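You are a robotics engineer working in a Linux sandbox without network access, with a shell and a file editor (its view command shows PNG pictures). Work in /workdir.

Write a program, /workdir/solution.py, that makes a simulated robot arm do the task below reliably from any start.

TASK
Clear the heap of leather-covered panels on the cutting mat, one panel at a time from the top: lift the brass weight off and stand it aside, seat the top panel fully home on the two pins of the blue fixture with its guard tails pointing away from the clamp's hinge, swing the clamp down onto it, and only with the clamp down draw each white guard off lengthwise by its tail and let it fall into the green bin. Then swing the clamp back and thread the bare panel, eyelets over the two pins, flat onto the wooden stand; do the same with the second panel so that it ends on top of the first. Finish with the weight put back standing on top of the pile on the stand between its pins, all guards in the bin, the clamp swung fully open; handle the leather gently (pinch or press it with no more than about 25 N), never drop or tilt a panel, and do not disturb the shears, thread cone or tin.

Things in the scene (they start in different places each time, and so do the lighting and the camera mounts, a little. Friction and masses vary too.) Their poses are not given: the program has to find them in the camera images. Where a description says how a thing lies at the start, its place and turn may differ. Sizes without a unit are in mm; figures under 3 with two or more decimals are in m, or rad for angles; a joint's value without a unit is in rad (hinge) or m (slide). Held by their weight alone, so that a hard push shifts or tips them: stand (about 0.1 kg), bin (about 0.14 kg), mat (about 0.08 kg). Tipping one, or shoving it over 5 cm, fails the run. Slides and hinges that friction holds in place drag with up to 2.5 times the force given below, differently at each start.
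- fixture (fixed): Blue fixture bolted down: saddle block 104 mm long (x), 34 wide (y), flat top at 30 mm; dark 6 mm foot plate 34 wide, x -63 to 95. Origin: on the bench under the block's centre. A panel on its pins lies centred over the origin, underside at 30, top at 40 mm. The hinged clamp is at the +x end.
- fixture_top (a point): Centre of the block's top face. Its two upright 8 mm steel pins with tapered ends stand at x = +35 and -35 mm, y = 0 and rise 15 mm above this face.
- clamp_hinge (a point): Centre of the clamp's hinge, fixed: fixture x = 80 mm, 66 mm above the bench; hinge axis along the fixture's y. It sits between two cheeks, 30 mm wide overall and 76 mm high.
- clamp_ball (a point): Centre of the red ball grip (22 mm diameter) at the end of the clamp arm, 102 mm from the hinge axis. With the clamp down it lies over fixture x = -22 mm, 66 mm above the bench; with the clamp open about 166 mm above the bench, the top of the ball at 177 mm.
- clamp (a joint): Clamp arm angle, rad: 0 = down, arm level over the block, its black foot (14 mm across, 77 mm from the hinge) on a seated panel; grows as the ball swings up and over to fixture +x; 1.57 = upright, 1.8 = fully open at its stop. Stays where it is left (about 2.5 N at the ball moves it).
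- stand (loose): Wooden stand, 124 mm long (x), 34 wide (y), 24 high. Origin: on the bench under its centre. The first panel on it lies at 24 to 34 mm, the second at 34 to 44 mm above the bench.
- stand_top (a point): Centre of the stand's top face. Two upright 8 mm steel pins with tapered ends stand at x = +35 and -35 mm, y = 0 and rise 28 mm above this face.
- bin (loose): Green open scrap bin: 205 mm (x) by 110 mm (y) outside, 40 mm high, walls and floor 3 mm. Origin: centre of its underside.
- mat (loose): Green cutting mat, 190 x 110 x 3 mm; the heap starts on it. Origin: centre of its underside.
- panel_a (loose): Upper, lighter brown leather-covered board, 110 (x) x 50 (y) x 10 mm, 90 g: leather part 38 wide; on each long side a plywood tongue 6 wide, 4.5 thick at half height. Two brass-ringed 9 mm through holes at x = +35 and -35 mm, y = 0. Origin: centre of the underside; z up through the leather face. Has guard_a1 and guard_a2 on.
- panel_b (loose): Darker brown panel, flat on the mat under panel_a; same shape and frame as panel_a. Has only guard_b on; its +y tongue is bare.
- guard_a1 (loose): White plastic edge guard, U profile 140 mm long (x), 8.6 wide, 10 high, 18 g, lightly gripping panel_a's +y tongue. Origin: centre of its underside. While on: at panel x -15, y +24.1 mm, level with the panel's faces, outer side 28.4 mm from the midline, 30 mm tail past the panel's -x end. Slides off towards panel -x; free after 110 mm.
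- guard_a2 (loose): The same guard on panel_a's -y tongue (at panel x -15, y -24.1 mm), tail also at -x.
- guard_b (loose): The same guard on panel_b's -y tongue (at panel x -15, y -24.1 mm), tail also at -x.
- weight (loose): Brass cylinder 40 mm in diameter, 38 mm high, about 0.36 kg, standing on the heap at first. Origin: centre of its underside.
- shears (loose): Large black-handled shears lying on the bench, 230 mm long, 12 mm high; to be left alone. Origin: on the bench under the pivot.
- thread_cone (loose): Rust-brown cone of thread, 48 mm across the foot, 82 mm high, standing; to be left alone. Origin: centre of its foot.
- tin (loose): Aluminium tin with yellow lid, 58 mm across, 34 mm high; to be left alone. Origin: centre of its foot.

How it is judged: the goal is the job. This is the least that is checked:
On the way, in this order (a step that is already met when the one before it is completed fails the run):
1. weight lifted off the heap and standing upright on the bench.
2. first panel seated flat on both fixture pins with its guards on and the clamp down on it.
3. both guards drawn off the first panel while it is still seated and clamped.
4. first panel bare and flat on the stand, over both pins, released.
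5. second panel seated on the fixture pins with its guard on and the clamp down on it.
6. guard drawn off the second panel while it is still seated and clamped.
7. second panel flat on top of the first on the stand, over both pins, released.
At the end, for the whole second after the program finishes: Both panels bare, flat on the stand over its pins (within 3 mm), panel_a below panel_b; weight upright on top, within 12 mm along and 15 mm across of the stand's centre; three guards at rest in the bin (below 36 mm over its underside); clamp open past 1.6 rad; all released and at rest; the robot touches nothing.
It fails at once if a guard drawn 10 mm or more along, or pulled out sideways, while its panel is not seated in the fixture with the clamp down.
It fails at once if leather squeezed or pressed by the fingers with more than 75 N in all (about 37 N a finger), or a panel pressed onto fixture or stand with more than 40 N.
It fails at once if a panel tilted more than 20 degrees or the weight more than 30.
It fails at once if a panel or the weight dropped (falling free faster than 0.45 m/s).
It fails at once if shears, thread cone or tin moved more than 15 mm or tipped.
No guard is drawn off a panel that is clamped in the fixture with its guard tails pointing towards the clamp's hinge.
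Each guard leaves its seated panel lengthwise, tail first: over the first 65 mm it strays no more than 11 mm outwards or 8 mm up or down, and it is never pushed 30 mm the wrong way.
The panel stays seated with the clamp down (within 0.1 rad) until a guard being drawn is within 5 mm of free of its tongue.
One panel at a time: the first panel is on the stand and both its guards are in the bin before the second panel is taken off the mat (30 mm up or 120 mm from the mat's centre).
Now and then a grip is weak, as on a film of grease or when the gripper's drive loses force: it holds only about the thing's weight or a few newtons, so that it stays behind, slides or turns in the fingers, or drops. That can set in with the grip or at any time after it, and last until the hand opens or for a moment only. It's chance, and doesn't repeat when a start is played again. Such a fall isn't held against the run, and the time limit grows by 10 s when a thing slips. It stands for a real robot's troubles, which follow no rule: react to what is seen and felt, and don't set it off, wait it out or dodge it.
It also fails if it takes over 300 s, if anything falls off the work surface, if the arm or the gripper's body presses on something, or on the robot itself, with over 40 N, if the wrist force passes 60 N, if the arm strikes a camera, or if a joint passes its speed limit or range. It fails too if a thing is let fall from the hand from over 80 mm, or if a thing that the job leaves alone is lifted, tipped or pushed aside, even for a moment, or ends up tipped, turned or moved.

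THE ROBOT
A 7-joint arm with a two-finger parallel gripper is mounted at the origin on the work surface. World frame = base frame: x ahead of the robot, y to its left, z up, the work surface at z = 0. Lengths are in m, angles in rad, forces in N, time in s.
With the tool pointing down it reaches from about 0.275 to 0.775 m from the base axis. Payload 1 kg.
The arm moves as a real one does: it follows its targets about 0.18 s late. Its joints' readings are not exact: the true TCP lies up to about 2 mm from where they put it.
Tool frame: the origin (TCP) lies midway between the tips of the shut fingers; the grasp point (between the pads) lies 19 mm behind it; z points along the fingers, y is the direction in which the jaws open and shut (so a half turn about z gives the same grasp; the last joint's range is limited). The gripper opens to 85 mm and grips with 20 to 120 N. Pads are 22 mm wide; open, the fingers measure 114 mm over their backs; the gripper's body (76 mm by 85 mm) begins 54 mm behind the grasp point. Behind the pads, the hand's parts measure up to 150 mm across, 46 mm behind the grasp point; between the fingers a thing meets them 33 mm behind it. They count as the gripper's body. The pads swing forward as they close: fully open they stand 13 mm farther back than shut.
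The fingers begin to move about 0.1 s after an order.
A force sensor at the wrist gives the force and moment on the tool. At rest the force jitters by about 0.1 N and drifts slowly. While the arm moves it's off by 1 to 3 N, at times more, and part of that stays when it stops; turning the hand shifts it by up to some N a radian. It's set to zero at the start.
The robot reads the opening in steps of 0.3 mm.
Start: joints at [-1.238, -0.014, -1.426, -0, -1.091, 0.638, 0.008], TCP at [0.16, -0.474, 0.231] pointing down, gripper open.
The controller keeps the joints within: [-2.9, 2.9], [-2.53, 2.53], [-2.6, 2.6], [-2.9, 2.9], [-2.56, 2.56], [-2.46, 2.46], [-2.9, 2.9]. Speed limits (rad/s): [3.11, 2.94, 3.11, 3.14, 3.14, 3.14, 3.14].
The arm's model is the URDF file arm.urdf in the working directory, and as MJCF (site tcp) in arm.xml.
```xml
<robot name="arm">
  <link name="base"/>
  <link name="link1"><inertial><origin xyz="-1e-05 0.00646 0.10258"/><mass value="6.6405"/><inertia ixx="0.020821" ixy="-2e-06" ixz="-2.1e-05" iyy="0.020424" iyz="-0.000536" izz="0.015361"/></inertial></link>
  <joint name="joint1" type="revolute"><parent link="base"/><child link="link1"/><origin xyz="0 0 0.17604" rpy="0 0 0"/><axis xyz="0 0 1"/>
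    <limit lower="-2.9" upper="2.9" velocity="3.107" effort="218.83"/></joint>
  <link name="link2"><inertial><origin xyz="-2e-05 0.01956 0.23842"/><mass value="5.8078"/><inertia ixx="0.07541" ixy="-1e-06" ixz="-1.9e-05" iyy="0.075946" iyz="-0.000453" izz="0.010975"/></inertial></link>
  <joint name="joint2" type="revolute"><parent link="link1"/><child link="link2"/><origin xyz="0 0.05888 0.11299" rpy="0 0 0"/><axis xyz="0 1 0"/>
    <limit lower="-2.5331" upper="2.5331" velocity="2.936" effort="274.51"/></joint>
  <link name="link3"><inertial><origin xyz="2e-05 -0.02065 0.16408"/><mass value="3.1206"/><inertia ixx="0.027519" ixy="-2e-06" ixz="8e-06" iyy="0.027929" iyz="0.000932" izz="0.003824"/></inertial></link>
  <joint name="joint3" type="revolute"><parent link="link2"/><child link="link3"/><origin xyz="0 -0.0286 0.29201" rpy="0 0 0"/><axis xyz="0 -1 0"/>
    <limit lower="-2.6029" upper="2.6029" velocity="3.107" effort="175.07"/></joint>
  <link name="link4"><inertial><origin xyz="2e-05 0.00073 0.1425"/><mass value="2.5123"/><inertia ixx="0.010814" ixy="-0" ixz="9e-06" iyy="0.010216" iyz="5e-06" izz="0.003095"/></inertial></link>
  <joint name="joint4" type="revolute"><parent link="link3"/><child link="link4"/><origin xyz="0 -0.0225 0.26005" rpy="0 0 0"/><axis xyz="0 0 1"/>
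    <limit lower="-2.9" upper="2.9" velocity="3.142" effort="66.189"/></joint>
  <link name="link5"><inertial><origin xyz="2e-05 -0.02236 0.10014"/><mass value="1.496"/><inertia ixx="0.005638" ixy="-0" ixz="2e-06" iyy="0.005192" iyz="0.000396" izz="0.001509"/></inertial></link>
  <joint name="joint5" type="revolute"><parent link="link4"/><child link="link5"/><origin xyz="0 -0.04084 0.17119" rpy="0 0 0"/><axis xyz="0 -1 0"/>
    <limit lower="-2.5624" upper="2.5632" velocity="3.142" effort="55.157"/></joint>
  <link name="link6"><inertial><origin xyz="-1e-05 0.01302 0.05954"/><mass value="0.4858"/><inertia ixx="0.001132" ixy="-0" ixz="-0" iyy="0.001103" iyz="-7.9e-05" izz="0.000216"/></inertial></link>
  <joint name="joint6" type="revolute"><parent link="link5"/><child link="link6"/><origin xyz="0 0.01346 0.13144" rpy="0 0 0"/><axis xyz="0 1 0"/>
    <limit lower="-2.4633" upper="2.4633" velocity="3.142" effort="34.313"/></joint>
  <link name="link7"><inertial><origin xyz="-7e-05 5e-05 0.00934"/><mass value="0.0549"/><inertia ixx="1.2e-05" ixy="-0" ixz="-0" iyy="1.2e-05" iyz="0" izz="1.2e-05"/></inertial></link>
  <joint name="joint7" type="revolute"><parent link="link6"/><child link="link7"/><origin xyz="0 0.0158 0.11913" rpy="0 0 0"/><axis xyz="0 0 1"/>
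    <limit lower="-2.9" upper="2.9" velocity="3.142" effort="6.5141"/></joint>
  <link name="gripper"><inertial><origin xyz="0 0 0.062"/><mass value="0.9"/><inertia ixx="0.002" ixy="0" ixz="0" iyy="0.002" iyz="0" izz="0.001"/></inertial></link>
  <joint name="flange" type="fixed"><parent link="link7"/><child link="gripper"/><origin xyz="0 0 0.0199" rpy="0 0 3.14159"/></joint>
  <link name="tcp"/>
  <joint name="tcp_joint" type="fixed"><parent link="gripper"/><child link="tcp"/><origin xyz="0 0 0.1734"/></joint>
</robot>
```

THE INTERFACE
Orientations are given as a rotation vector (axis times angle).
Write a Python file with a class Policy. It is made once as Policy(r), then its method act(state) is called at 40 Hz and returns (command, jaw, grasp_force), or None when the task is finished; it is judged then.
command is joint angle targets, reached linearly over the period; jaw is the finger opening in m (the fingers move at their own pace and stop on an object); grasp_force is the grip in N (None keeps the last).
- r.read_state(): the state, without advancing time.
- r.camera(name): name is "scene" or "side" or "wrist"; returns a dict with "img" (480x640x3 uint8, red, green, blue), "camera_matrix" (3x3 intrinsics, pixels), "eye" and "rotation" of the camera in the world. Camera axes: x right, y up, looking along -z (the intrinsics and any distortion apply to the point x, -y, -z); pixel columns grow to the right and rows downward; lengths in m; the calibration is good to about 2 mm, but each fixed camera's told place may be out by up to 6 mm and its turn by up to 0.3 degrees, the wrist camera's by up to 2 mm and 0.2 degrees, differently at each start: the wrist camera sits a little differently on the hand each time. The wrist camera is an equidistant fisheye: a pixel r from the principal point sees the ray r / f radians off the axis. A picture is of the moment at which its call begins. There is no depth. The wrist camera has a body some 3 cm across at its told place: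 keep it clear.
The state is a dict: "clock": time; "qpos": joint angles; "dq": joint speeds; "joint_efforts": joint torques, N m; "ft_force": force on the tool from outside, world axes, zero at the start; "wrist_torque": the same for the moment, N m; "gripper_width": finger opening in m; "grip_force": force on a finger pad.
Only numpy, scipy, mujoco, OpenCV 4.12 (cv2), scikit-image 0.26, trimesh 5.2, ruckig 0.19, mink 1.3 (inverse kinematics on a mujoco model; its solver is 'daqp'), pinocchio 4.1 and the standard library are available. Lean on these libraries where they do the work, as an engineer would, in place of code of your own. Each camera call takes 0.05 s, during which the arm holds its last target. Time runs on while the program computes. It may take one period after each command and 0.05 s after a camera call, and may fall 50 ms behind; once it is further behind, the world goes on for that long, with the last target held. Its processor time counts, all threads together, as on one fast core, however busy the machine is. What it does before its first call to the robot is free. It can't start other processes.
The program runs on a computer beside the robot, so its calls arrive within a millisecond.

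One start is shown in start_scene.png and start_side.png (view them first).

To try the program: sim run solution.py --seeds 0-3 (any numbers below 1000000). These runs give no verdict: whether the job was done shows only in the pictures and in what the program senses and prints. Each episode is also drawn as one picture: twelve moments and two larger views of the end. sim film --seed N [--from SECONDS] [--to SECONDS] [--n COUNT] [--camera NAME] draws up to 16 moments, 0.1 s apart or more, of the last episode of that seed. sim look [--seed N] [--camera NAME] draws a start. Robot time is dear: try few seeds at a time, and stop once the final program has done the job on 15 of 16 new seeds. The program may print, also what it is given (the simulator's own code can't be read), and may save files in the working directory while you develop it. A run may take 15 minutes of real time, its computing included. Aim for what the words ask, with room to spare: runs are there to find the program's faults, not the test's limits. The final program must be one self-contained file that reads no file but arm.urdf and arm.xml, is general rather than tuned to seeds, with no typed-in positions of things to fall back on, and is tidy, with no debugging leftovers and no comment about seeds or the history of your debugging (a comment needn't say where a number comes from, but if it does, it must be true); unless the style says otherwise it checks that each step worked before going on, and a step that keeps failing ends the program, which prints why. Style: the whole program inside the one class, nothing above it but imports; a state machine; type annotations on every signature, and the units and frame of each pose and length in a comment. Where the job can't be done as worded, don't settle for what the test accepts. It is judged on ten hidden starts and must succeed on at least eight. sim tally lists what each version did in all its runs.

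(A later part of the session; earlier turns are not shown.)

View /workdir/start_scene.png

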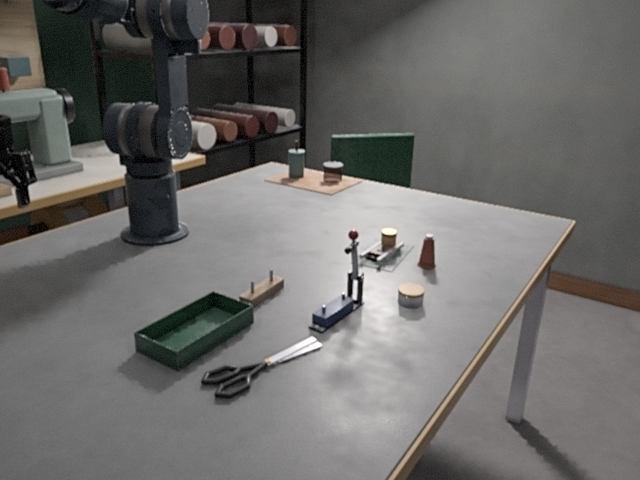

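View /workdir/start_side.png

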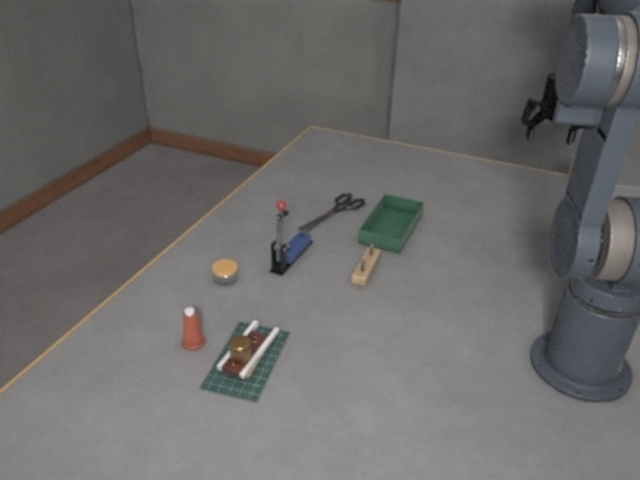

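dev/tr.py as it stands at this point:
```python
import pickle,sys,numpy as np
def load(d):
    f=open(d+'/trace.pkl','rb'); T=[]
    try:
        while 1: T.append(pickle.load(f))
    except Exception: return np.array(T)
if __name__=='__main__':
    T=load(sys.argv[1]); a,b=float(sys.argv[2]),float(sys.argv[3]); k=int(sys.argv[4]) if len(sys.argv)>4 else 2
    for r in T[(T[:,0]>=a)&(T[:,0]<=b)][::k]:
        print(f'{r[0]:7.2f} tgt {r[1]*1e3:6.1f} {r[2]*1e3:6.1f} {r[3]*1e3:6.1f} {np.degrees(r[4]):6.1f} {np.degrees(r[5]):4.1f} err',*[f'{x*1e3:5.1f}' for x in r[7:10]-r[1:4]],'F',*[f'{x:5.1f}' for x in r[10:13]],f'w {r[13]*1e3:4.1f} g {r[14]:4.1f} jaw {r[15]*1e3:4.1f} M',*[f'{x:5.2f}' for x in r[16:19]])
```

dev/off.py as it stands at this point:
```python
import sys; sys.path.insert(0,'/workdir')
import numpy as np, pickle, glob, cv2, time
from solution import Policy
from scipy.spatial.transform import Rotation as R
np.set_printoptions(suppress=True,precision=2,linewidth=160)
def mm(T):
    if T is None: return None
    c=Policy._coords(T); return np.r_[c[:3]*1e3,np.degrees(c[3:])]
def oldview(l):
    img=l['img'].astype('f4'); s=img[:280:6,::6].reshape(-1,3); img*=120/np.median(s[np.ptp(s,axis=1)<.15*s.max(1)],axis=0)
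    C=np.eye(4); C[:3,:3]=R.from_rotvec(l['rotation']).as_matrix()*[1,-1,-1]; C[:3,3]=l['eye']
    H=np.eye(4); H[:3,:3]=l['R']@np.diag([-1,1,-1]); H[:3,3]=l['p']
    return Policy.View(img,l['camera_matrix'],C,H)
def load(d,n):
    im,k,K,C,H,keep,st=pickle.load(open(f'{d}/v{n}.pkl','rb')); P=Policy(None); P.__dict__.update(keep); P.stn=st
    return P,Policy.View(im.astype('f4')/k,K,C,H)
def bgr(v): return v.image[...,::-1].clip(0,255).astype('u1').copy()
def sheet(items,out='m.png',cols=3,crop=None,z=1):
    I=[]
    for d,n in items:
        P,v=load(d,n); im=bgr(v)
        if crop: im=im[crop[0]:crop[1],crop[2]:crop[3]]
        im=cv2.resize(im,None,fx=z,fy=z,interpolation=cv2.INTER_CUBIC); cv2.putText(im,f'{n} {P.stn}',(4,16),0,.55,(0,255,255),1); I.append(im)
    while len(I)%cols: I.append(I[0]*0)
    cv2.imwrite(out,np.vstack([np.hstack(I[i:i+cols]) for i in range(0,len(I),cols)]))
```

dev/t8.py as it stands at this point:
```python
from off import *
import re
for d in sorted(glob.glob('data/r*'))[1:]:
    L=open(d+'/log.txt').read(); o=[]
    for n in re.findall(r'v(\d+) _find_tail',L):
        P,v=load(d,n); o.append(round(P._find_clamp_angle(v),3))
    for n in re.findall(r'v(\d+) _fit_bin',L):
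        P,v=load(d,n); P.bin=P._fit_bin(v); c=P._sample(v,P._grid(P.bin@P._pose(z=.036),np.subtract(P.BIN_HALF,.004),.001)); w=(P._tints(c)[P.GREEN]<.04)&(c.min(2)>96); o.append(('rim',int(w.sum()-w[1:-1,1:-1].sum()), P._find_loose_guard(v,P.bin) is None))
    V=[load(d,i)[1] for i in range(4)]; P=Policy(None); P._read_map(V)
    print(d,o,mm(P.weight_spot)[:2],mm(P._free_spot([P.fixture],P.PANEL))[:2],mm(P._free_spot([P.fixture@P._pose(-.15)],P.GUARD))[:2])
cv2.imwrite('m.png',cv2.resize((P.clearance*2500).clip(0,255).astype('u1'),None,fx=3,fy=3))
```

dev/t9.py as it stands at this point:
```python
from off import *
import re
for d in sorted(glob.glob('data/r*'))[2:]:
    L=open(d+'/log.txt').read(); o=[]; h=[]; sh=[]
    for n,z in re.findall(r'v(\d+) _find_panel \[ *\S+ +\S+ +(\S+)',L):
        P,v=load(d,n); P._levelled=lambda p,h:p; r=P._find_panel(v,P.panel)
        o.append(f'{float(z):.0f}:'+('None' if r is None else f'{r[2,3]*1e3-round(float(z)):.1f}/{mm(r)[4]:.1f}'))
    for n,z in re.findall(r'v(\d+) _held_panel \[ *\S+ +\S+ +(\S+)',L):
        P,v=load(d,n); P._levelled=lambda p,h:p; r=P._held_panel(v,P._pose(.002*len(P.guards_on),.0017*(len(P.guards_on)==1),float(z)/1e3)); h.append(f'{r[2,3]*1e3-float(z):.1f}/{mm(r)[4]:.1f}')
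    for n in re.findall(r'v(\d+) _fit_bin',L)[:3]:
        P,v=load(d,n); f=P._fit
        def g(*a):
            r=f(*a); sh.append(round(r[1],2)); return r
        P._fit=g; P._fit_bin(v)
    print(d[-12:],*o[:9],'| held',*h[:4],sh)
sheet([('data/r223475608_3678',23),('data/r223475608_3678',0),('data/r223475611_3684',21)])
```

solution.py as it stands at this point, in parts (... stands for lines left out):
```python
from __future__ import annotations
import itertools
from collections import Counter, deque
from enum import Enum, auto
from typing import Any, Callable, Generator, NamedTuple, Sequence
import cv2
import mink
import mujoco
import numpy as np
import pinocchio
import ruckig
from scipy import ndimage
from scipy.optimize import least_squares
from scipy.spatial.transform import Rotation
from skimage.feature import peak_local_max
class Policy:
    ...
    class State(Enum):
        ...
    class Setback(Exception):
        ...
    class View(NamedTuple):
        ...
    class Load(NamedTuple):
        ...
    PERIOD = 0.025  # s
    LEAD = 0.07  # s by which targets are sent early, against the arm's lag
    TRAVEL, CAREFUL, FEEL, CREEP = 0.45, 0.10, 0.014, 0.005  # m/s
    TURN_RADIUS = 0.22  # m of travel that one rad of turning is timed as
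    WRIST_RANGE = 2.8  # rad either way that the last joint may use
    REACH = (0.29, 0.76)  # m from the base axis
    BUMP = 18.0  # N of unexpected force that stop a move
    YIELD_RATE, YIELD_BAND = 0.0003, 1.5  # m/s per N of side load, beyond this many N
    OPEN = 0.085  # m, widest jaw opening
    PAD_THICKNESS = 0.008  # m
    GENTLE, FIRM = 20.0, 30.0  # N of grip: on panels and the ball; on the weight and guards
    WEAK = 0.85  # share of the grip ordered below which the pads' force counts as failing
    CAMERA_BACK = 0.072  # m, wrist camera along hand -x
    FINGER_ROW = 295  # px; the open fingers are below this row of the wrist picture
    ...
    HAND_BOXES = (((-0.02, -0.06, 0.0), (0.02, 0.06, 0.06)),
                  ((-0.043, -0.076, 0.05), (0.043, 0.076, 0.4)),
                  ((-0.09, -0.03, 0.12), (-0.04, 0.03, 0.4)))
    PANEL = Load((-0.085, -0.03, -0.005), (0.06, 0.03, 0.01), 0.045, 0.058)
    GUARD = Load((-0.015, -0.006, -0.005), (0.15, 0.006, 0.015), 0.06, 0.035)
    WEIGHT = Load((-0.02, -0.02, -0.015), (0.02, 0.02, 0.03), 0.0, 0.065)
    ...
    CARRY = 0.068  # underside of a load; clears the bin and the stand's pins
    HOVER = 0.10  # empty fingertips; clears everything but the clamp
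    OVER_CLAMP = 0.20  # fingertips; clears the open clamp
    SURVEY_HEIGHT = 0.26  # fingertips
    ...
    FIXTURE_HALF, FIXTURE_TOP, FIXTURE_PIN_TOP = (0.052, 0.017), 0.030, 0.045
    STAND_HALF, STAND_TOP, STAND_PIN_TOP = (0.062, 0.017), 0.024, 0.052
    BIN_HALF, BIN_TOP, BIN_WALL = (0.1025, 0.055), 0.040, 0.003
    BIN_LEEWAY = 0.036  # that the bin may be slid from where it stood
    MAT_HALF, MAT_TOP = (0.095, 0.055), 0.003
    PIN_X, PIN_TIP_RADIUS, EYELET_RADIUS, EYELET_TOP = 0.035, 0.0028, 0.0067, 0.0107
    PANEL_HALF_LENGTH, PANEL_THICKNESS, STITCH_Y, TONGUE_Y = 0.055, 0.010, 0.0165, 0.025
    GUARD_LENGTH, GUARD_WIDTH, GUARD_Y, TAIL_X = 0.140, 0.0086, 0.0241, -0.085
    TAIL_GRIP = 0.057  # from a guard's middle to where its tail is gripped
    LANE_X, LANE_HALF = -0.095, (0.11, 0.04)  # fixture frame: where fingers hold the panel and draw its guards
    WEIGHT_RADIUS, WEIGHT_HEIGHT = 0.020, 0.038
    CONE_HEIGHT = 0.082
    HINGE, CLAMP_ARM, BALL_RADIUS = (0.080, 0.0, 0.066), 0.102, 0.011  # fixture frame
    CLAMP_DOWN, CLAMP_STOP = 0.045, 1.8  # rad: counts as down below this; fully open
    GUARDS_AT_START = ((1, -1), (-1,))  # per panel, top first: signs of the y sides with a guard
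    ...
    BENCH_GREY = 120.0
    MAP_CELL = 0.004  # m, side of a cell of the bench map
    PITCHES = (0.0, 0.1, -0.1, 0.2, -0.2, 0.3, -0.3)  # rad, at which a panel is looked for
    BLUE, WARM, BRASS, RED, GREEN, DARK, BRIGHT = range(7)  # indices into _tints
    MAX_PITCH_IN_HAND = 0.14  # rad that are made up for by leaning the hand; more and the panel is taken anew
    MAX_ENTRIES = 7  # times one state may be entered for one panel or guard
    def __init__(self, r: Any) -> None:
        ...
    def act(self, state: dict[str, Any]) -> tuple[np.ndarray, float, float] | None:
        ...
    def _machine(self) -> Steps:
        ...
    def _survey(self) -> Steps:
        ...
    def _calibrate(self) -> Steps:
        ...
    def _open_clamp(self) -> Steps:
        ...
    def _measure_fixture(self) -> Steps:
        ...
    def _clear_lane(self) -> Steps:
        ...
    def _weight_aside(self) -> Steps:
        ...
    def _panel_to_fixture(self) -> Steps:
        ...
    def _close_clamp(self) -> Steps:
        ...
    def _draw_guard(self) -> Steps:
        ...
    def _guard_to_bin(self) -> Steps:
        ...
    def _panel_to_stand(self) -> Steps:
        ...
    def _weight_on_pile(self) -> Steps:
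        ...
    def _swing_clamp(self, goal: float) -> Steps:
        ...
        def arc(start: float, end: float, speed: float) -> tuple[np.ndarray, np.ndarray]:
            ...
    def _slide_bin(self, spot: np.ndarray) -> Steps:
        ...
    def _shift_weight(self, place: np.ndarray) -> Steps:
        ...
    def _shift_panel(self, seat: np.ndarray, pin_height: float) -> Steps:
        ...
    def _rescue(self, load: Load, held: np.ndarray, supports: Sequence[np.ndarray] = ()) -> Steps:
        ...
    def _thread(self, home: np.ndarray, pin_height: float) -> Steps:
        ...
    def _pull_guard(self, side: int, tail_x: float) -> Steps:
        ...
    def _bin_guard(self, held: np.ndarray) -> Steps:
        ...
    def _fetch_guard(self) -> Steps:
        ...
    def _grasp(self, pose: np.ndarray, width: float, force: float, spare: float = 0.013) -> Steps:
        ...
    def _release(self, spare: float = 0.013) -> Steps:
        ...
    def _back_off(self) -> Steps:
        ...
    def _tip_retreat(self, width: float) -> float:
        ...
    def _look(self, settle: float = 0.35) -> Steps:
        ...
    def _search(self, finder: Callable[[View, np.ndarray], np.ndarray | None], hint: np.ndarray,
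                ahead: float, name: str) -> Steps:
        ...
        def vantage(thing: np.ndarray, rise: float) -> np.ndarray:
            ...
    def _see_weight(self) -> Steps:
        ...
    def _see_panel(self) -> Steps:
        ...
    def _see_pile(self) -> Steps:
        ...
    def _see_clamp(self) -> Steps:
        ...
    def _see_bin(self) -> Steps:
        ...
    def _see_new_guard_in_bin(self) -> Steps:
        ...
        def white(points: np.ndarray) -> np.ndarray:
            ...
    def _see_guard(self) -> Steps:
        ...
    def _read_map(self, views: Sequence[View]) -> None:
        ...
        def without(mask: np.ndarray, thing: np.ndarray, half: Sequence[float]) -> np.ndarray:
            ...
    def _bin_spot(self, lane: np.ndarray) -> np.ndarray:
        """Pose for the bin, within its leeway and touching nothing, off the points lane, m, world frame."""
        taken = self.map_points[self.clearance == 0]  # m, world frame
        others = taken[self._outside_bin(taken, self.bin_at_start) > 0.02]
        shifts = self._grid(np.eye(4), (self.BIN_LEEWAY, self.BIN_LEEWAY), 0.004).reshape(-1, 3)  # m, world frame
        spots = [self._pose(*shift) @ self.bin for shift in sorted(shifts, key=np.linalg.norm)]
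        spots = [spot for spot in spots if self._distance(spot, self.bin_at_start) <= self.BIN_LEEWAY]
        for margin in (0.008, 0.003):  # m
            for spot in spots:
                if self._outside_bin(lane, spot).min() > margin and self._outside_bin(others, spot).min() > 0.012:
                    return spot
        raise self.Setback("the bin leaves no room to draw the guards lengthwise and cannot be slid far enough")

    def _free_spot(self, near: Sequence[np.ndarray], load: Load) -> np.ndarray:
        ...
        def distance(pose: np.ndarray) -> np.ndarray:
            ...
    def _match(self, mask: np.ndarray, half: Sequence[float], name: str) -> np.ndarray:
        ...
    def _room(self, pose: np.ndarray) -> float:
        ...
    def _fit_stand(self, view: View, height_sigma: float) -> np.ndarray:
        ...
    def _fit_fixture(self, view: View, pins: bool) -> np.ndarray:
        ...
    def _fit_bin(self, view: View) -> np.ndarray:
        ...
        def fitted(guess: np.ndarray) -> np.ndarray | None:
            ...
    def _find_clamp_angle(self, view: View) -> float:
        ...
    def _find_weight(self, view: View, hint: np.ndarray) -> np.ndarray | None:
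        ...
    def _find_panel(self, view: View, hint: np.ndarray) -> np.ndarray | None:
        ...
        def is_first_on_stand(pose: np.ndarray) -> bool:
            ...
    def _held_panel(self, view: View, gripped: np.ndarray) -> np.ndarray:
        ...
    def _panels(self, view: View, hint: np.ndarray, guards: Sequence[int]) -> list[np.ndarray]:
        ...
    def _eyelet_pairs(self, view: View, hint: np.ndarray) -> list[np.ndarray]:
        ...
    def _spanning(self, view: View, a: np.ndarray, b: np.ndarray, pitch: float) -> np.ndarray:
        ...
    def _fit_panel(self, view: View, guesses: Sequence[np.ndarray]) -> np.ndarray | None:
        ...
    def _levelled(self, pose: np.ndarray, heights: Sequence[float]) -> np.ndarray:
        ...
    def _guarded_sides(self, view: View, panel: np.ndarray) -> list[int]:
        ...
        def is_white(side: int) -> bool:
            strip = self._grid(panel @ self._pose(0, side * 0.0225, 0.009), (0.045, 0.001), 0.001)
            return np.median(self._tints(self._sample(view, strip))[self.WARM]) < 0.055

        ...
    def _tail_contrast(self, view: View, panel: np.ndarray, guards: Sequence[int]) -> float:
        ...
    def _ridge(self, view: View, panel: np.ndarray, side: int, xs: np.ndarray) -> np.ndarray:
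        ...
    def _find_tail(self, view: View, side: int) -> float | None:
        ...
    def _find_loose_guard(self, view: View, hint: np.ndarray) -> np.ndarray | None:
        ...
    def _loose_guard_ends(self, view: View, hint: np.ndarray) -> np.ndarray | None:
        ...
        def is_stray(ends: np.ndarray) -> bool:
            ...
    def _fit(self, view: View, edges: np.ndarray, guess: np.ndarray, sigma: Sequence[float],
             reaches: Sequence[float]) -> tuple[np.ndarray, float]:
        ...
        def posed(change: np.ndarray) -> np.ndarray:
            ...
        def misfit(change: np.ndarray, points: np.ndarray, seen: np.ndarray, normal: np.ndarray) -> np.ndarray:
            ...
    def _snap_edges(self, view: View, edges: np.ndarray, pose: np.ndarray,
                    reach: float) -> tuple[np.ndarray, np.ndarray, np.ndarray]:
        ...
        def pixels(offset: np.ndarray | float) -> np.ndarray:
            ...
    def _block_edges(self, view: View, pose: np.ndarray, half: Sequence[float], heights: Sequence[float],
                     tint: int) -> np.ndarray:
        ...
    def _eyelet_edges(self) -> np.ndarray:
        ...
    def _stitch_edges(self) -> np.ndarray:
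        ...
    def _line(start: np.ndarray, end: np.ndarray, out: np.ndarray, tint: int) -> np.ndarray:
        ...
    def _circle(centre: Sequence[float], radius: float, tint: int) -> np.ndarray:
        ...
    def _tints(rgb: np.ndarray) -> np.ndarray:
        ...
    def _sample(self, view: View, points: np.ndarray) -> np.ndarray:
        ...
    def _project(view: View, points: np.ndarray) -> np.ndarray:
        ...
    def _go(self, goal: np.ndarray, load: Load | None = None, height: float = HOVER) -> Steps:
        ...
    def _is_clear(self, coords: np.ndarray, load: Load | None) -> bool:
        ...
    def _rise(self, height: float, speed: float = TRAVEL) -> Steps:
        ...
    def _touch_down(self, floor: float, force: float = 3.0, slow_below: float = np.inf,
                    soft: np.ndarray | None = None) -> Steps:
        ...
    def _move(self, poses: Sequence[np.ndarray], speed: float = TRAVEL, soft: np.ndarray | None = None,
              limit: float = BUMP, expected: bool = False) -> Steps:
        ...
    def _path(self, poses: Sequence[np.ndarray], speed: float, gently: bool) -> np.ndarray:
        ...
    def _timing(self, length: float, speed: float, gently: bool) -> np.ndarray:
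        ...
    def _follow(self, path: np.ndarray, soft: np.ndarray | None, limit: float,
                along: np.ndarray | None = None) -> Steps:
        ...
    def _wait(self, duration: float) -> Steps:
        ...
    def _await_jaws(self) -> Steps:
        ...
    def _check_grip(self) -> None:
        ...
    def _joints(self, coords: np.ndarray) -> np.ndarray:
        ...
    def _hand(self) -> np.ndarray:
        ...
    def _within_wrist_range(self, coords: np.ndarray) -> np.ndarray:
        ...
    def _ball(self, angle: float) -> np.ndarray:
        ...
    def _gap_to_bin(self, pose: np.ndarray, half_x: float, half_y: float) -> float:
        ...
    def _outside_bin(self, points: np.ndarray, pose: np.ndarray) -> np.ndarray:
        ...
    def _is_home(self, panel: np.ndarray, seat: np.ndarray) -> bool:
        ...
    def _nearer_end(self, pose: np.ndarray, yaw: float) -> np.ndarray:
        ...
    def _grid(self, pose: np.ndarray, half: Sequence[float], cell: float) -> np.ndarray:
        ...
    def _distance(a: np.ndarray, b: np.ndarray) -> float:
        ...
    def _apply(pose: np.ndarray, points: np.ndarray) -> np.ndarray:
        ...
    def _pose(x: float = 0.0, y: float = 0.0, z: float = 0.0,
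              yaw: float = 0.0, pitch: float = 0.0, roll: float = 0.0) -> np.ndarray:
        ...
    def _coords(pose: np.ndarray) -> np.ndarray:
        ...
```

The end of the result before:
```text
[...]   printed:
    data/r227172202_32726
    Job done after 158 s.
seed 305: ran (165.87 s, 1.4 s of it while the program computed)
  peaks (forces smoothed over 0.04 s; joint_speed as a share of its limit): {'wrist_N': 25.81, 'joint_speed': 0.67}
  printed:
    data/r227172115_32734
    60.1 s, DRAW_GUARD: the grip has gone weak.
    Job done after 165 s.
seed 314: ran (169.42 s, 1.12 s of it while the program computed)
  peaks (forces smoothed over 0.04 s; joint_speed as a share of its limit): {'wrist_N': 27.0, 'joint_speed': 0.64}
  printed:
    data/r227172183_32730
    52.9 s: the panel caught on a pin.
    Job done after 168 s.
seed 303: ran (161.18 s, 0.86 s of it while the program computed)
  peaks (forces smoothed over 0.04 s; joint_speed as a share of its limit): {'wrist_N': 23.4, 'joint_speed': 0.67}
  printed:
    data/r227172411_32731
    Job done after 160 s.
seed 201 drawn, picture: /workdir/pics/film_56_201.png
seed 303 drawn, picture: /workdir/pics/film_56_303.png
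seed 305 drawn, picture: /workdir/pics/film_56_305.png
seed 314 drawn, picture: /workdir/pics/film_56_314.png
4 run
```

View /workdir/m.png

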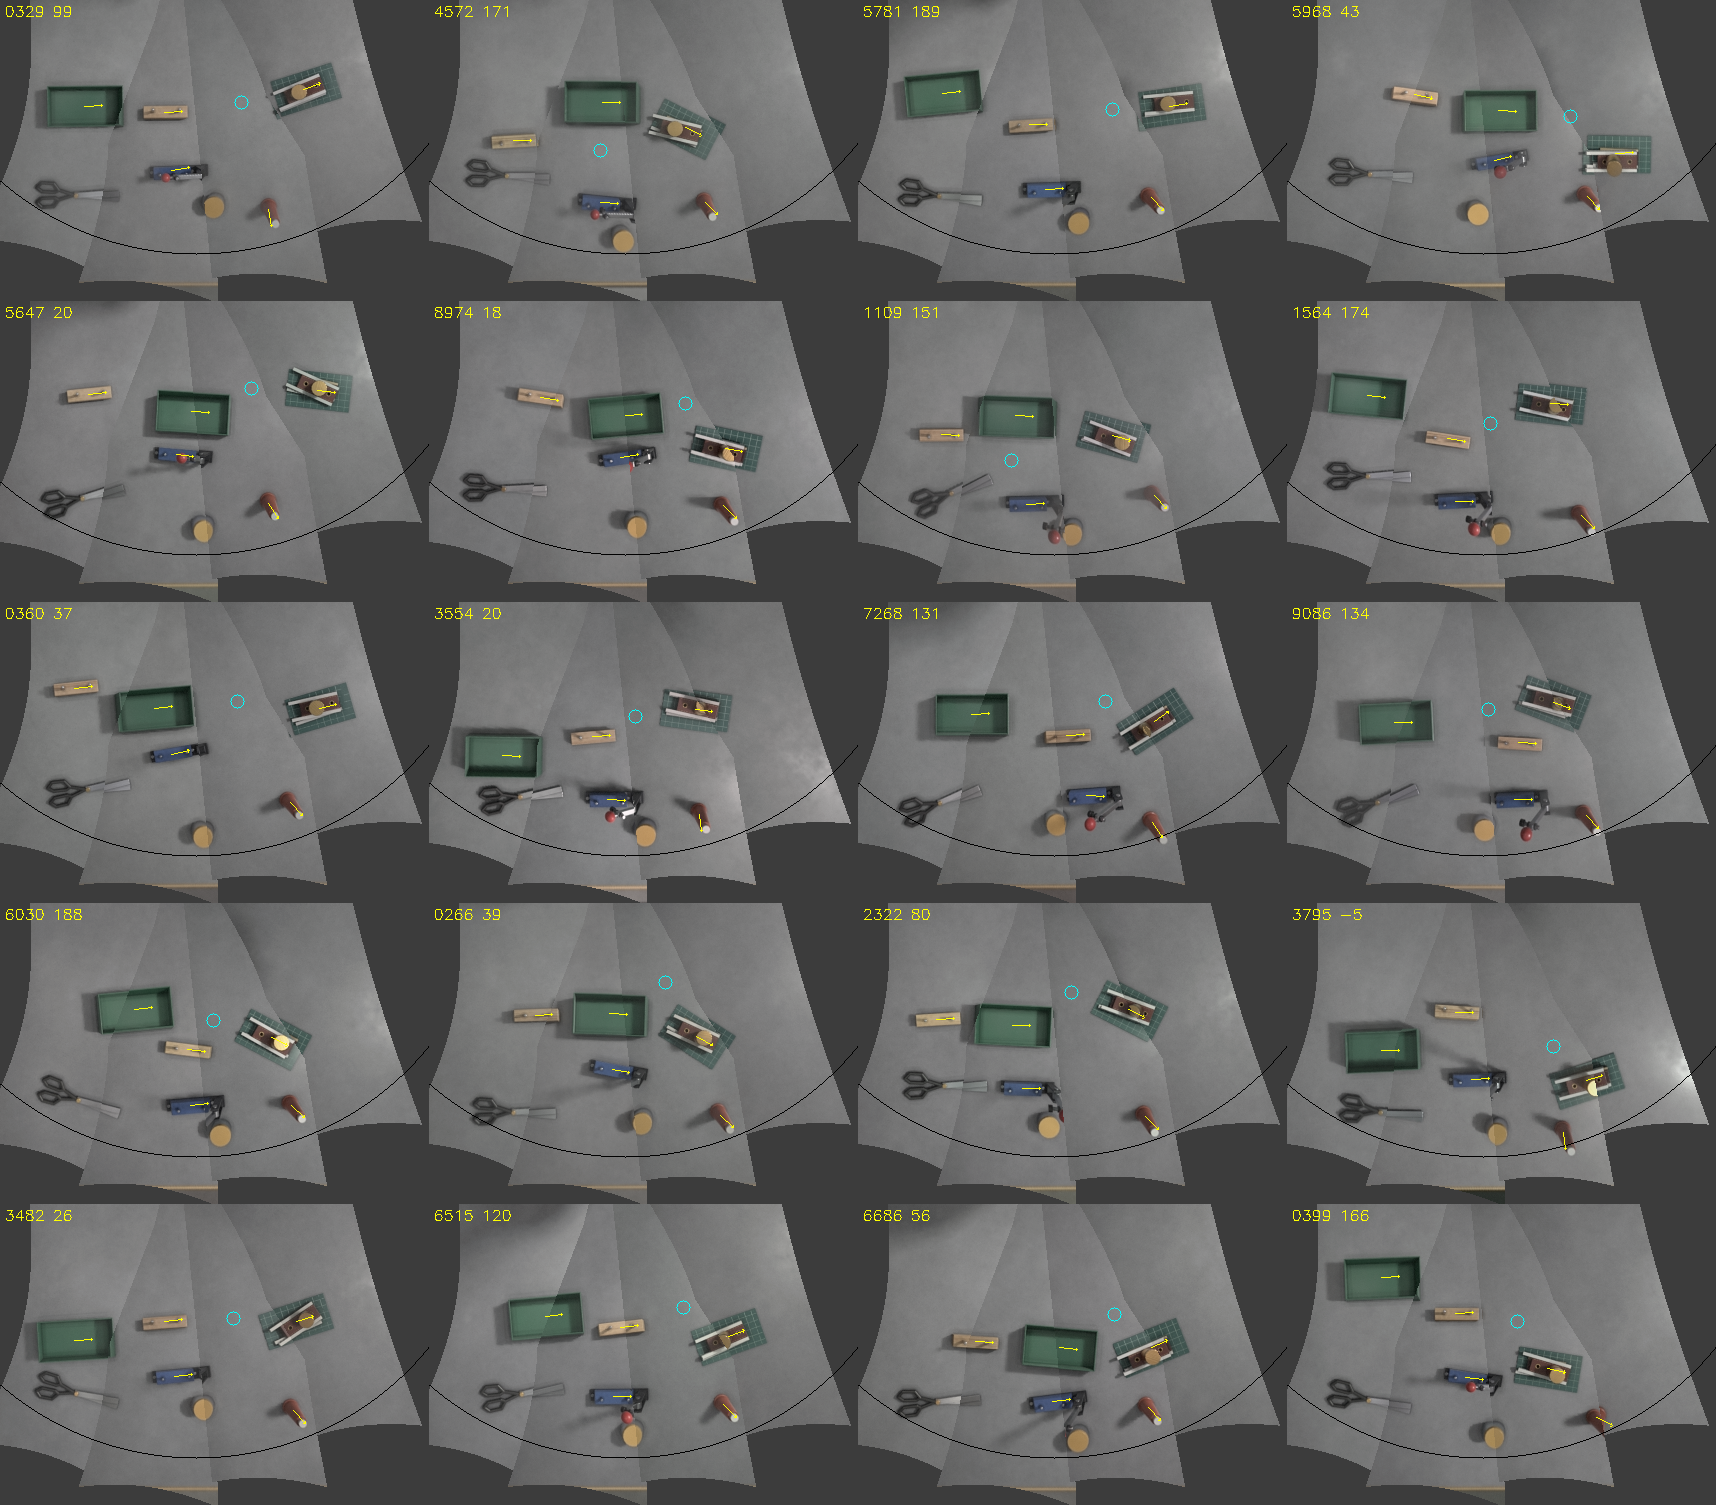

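```bash
cd /workdir && python dev/tr.py data/r227172115_32734 59.3 60.5 3 | cut -c1-130; grep -B6 -A6 "thread False" data/r227172183_32730/log.txt; grep "fit_bin\|white\|_fit_fixture" data/r227172183_32730/log.txt; cat > dev/t16.py <<'E'
from off import *
import re
for d in sorted(glob.glob('data/r*'))[-4:]+sorted(glob.glob('data/r*'))[5:9]:
    L=open(d+'/log.txt').read(); W=[];N=[];Rg=[];B=[];S=[]
    for n in re.findall(r'v(\d+) _find_tail',L):
        P,v=load(d,n)
        for side in (1,-1):
            strip=P._grid(P.panel@P._pose(0,side*.0225,.009),(.045,.001),.001); w=np.median(P._tints(P._sample(v,strip))[P.WARM])
            (W if side in P.guards_on else N).append(round(float(w),3))
        Rg.append(round(float(np.median(P._ridge(v,P.panel,P.guards_on[0],np.linspace(-.082,-.06,12)))),2))
    for n,a in re.findall(r'v(\d+) _find_clamp_angle ([\d.]+)',L):
        P,v=load(d,n); c=P._apply(P.fixture,P._ball(float(a))); B.append(round(float(P._tints(P._sample(v,c[None,None]))[P.RED][0,0]),2))
    for n in re.findall(r'v(\d+) _find_panel',L):
        P,v=load(d,n); f=P._fit; sh=[]
        def g(*a):
            r=f(*a); sh.append(round(r[1],2)); return r
        P._fit=g; P._find_panel(v,P.panel); S.append(sh[1] if len(sh)>1 else sh)
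    print(d[-5:],'guard',W,'bare',N,'ridge',Rg,'ball',min(B),'white',re.findall(r'white ([\d.]+)',L),'panel',S)
E
python dev/t16.py
```

```text
  59.31 tgt  677.8 -145.5   26.3   91.2  0.0 err  -1.2  -0.2   0.2 F  -0.3  -0.3  -0.5 w 21.7 g  0.0 jaw 21.6 M  0.01  0.02 -0.00
  59.38 tgt  677.8 -145.5   26.3   91.2  0.0 err  -0.8  -0.3  -0.3 F  -0.1  -0.1   0.4 w 21.7 g  0.0 jaw 21.6 M -0.00  0.01  0.00
  59.46 tgt  677.8 -145.5   26.3   91.2  0.0 err  -0.4  -0.3  -0.2 F  -0.1  -0.2   0.2 w 21.7 g  0.0 jaw  0.0 M -0.00  0.00 -0.01
  59.53 tgt  677.8 -145.5   26.3   91.2  0.0 err  -0.3  -0.4  -0.3 F  -0.3   0.0   0.1 w 21.7 g  0.0 jaw  0.0 M  0.00  0.01 -0.01
  59.61 tgt  677.8 -145.5   26.3   91.2  0.0 err  -0.2  -0.4  -0.2 F  -0.2   0.2   0.1 w 12.2 g  0.0 jaw  0.0 M  0.00  0.00  0.00
  59.68 tgt  677.8 -145.5   26.3   91.2  0.0 err  -0.2  -0.4  -0.2 F  -0.4   0.1   2.1 w  7.6 g 33.3 jaw  0.0 M  0.03  0.04  0.00
  59.76 tgt  677.8 -145.5   26.3   91.2  0.0 err  -0.2  -0.4  -0.2 F  -0.5   0.1   2.0 w  7.6 g 33.2 jaw  0.0 M  0.03  0.07  0.01
  59.83 tgt  677.8 -145.5   26.3   91.2  0.0 err  -0.2  -0.4  -0.3 F  -0.6   0.0   2.2 w  7.6 g 33.2 jaw  0.0 M  0.03  0.07  0.00
  59.91 tgt  677.8 -145.5   26.3   91.2  0.0 err  -0.2  -0.4  -0.3 F  -0.5   0.1   2.2 w  7.6 g 33.3 jaw  0.0 M  0.03  0.08  0.01
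  59.98 tgt  677.9 -145.9   26.3   91.2  0.0 err  -0.2   0.0  -0.3 F  -0.7   0.1   1.9 w  7.6 g 33.3 jaw  0.0 M  0.03  0.09  0.01
  60.06 tgt  677.9 -147.2   26.3   91.2  0.0 err  -0.2   1.4  -0.3 F  -0.2  -0.0   0.5 w  7.6 g 33.1 jaw  0.0 M -0.02 -0.02 -0.00
  60.13 tgt  677.9 -148.7   26.3   91.2  0.0 err  -0.1   2.8  -0.3 F  -0.4   0.2  -0.0 w  8.2 g 13.6 jaw 21.2 M  0.01  0.01 -0.00
  60.21 tgt  677.9 -148.7   26.3   91.2  0.0 err  -0.1   1.9  -0.3 F  -0.1   0.0   0.1 w  8.6 g  1.5 jaw 21.2 M  0.01  0.00 -0.00
  60.28 tgt  677.9 -148.7   26.3   91.2  0.0 err  -0.4   1.0  -0.6 F  -0.1  -0.0   0.4 w 14.5 g  0.0 jaw 21.2 M -0.01  0.01 -0.00
  60.36 tgt  677.9 -148.7   26.3   91.2  0.0 err  -0.6   0.6  -0.9 F  -0.5  -0.1   0.1 w 21.1 g  0.0 jaw 21.2 M -0.01  0.01 -0.00
  60.43 tgt  677.9 -148.7   27.8   91.2  0.0 err  -0.7   0.7  -2.6 F  -0.3   0.1   0.3 w 21.4 g  0.0 jaw 21.2 M  0.01  0.01 -0.00
  43.3 == _weight_aside
  44.6   v13 _find_weight [531.5 192.1   0.   91.7  -0.    0. ]
  44.6 == _panel_to_fixture
  45.8   v14 _find_panel [632.6 289.2  13.  105.   -0.    0. ]
  47.8   grasp 55.3 22.3 [-1.5 -0.8  6.8]
  51.6   v15 _held_panel [ 4.7 -0.   3.1 -0.2  0.   0. ]
  53.6   thread False [ 0.7  0.9 24.5  0.  -0.   0.2] [ 0.1  0.5 -0.9]
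  53.9   v16 _held_panel [ 4.6 -0.1  3.1 -0.1  0.   0. ]
  56.4   thread True [-0.  -0.  -0.3 -0.  -0.  -0. ] [-1.1  0.5  5.4]
  57.2 == _panel_to_fixture
  58.0   v17 _find_panel [624.9 -31.7  30.   91.8  -0.    0. ]
  58.0 == _close_clamp
  59.7   v18 _find_clamp_angle 1.8
  16.5   v6 _fit_fixture [624.6 -32.    0.   91.8  -0.    0. ]
  24.0   v9 _fit_fixture [625.  -31.9   0.   91.7  -0.    0. ]
  25.6   v10 _fit_bin [ 540.6 -281.8    0.    92.6   -0.     0. ]
  32.5   v11 _fit_bin [ 532.2 -254.     0.    92.8   -0.     0. ]
  75.3   v21 _fit_bin [ 532.2 -254.     0.    92.7   -0.     0. ]
  75.3 white 1.21
  84.6   v23 _fit_bin [ 532.2 -253.9    0.    92.7   -0.     0. ]
  84.6 white 2.46
 136.5   v37 _fit_bin [ 532.2 -253.8    0.    92.7   -0.     0. ]
 136.5 white 3.79
32734 guard [0.01, 0.01, 0.013, 0.01, 0.01, 0.009] bare [0.106, 0.106] ridge [0.37, 0.38, 0.43, 0.39] ball 0.23 white ['1.34', '2.71', '3.41'] panel [0.9, 0.93, 0.93, 0.88, 0.95, 0.95, 0.95, 0.95]
32730 guard [0.008, 0.008, 0.011, 0.011] bare [0.123, 0.111] ridge [0.64, 0.35, 0.36] ball 0.23 white ['1.21', '2.46', '3.79'] panel [0.99, 0.95, 0.95, 0.89, 1.0, 0.95, 0.95, 0.96]
32726 guard [0.006, 0.006, 0.006, 0.006] bare [0.113, 0.101] ridge [0.36, 0.63, 0.63] ball 0.3 white ['1.16', '2.45', '3.7'] panel [0.86, 0.94, 0.93, 0.88, 0.9, 0.92, 0.95, 0.94]
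32731 guard [0.004, 0.004, 0.004, 0.001] bare [0.109, 0.101] ridge [0.5, 0.85, 0.83] ball 0.26 white ['1.09', '2.34', '3.66'] panel [0.89, 0.95, 0.96, 0.88, 0.93, 0.97, 0.97, 0.94]
15620 guard [] bare [] ridge [] ball 0.29 white [] panel [0.97, [0.45], [0.45], 0.24, 0.68, [0.44], [0.47], [0.41], 0.41, [0.47], 0.28, 0.72, [0.41], 0.32, [0.39], [0.47], [0.41], 0.26, 0.71, [0.36], [0.47], [0.44], [0.44], [0.38], 0.25, 0.72, [0.45], [0.48], [0.39], [0.48], [0.42], 0.25, 0.72, 0.46, [0.44], [0.45], 0.31, [0.47], 0.53, 0.37, 0.28, [0.44], [0.38]]
15622 guard [0.019, 0.018, 0.021, 0.022, 0.021] bare [0.124, 0.124, 0.129] ridge [0.88, 0.46, 0.46, 0.44] ball 0.29 white ['1.13', '2.3', '3.67'] panel [1.0, 1.0, 0.95, 0.97, 0.9, 1.0, 1.0, 1.0, 0.98, 0.98]
26032 guard [0.009, 0.009, 0.005, 0.005] bare [0.11, 0.122] ridge [0.48, 0.52, 0.53] ball 0.27 white ['1.18', '2.47', '3.81'] panel [0.99, 0.97, 0.96, 0.9, 0.97, 0.96, 0.97, 0.97]
26034 guard [0.039, 0.038, 0.038, 0.037] bare [0.135, 0.124] ridge [0.39, 0.46, 0.44] ball 0.29 white ['1.14', '2.41', '3.58'] panel [0.98, 0.35, 0.36, 0.92, 0.97, 0.92, 0.94, 0.94]
```

```bash
cd /workdir && sed -i 's/\[self.WARM\]) < 0.055/[self.WARM]) < 0.07/; s/self._outside_bin(others, spot).min() > 0.012/self._outside_bin(others, spot).min() > 0.008/' solution.py && grep -n "WARM\]) < 0.07\|others, spot" solution.py && awk 'length>120{print FNR": "length}' solution.py; md5sum solution.py; sim run solution.py --seeds 400-403 2>&1 | cut -c1-200
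```

```text
742:                if self._outside_bin(lane, spot).min() > margin and self._outside_bin(others, spot).min() > 0.008:
962:            return np.median(self._tints(self._sample(view, strip))[self.WARM]) < 0.07
85fc67ef8a574803356a89158f5ac5d3  solution.py
seed 400: ran (178.74 s, 0.87 s of it while the program computed)
  peaks (forces smoothed over 0.04 s; joint_speed as a share of its limit): {'wrist_N': 22.22, 'joint_speed': 0.64}
  printed:
    142.7 s: the panel caught on a pin.
    144.9 s: the panel caught on a pin.
    147.0 s: the panel caught on a pin.
    149.1 s: the panel caught on a pin.
    153.7 s, PANEL_TO_STAND: the panel does not go over the pins.
    Job done after 177 s.
seed 401: ran (162.09 s, 1.07 s of it while the program computed)
  peaks (forces smoothed over 0.04 s; joint_speed as a share of its limit): {'wrist_N': 15.56, 'joint_speed': 0.64}
  printed:
    Job done after 161 s.
seed 402: ran (96.92 s, 0.89 s of it while the program computed)
  peaks (forces smoothed over 0.04 s; joint_speed as a share of its limit): {'wrist_N': 21.89, 'joint_speed': 0.65}
  printed:
    58.9 s, DRAW_GUARD: the jaws closed to 0 mm, not 9.
    64.9 s, DRAW_GUARD: the jaws closed to 0 mm, not 9.
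    70.9 s, DRAW_GUARD: the jaws closed to 0 mm, not 9.
    76.8 s, DRAW_GUARD: the jaws closed to 0 mm, not 9.
    82.8 s, DRAW_GUARD: the jaws closed to 0 mm, not 9.
    88.7 s, DRAW_GUARD: the jaws closed to 0 mm, not 9.
    94.7 s, DRAW_GUARD: the jaws closed to 0 mm, not 9.
    Giving up: DRAW_GUARD keeps failing: the jaws closed to 0 mm, not 9.
seed 403: ran (165.43 s, 1.28 s of it while the program computed)
  peaks (forces smoothed over 0.04 s; joint_speed as a share of its limit): {'wrist_N': 16.73, 'joint_speed': 0.64}
  printed:
    140.0 s, PANEL_TO_STAND: the grip is weak.
    Job done after 164 s.
seed 400 drawn, picture: /workdir/pics/film_60_400.png
seed 401 drawn, picture: /workdir/pics/film_60_401.png
seed 402 drawn, picture: /workdir/pics/film_60_402.png
seed 403 drawn, picture: /workdir/pics/film_60_403.png
4 run
```

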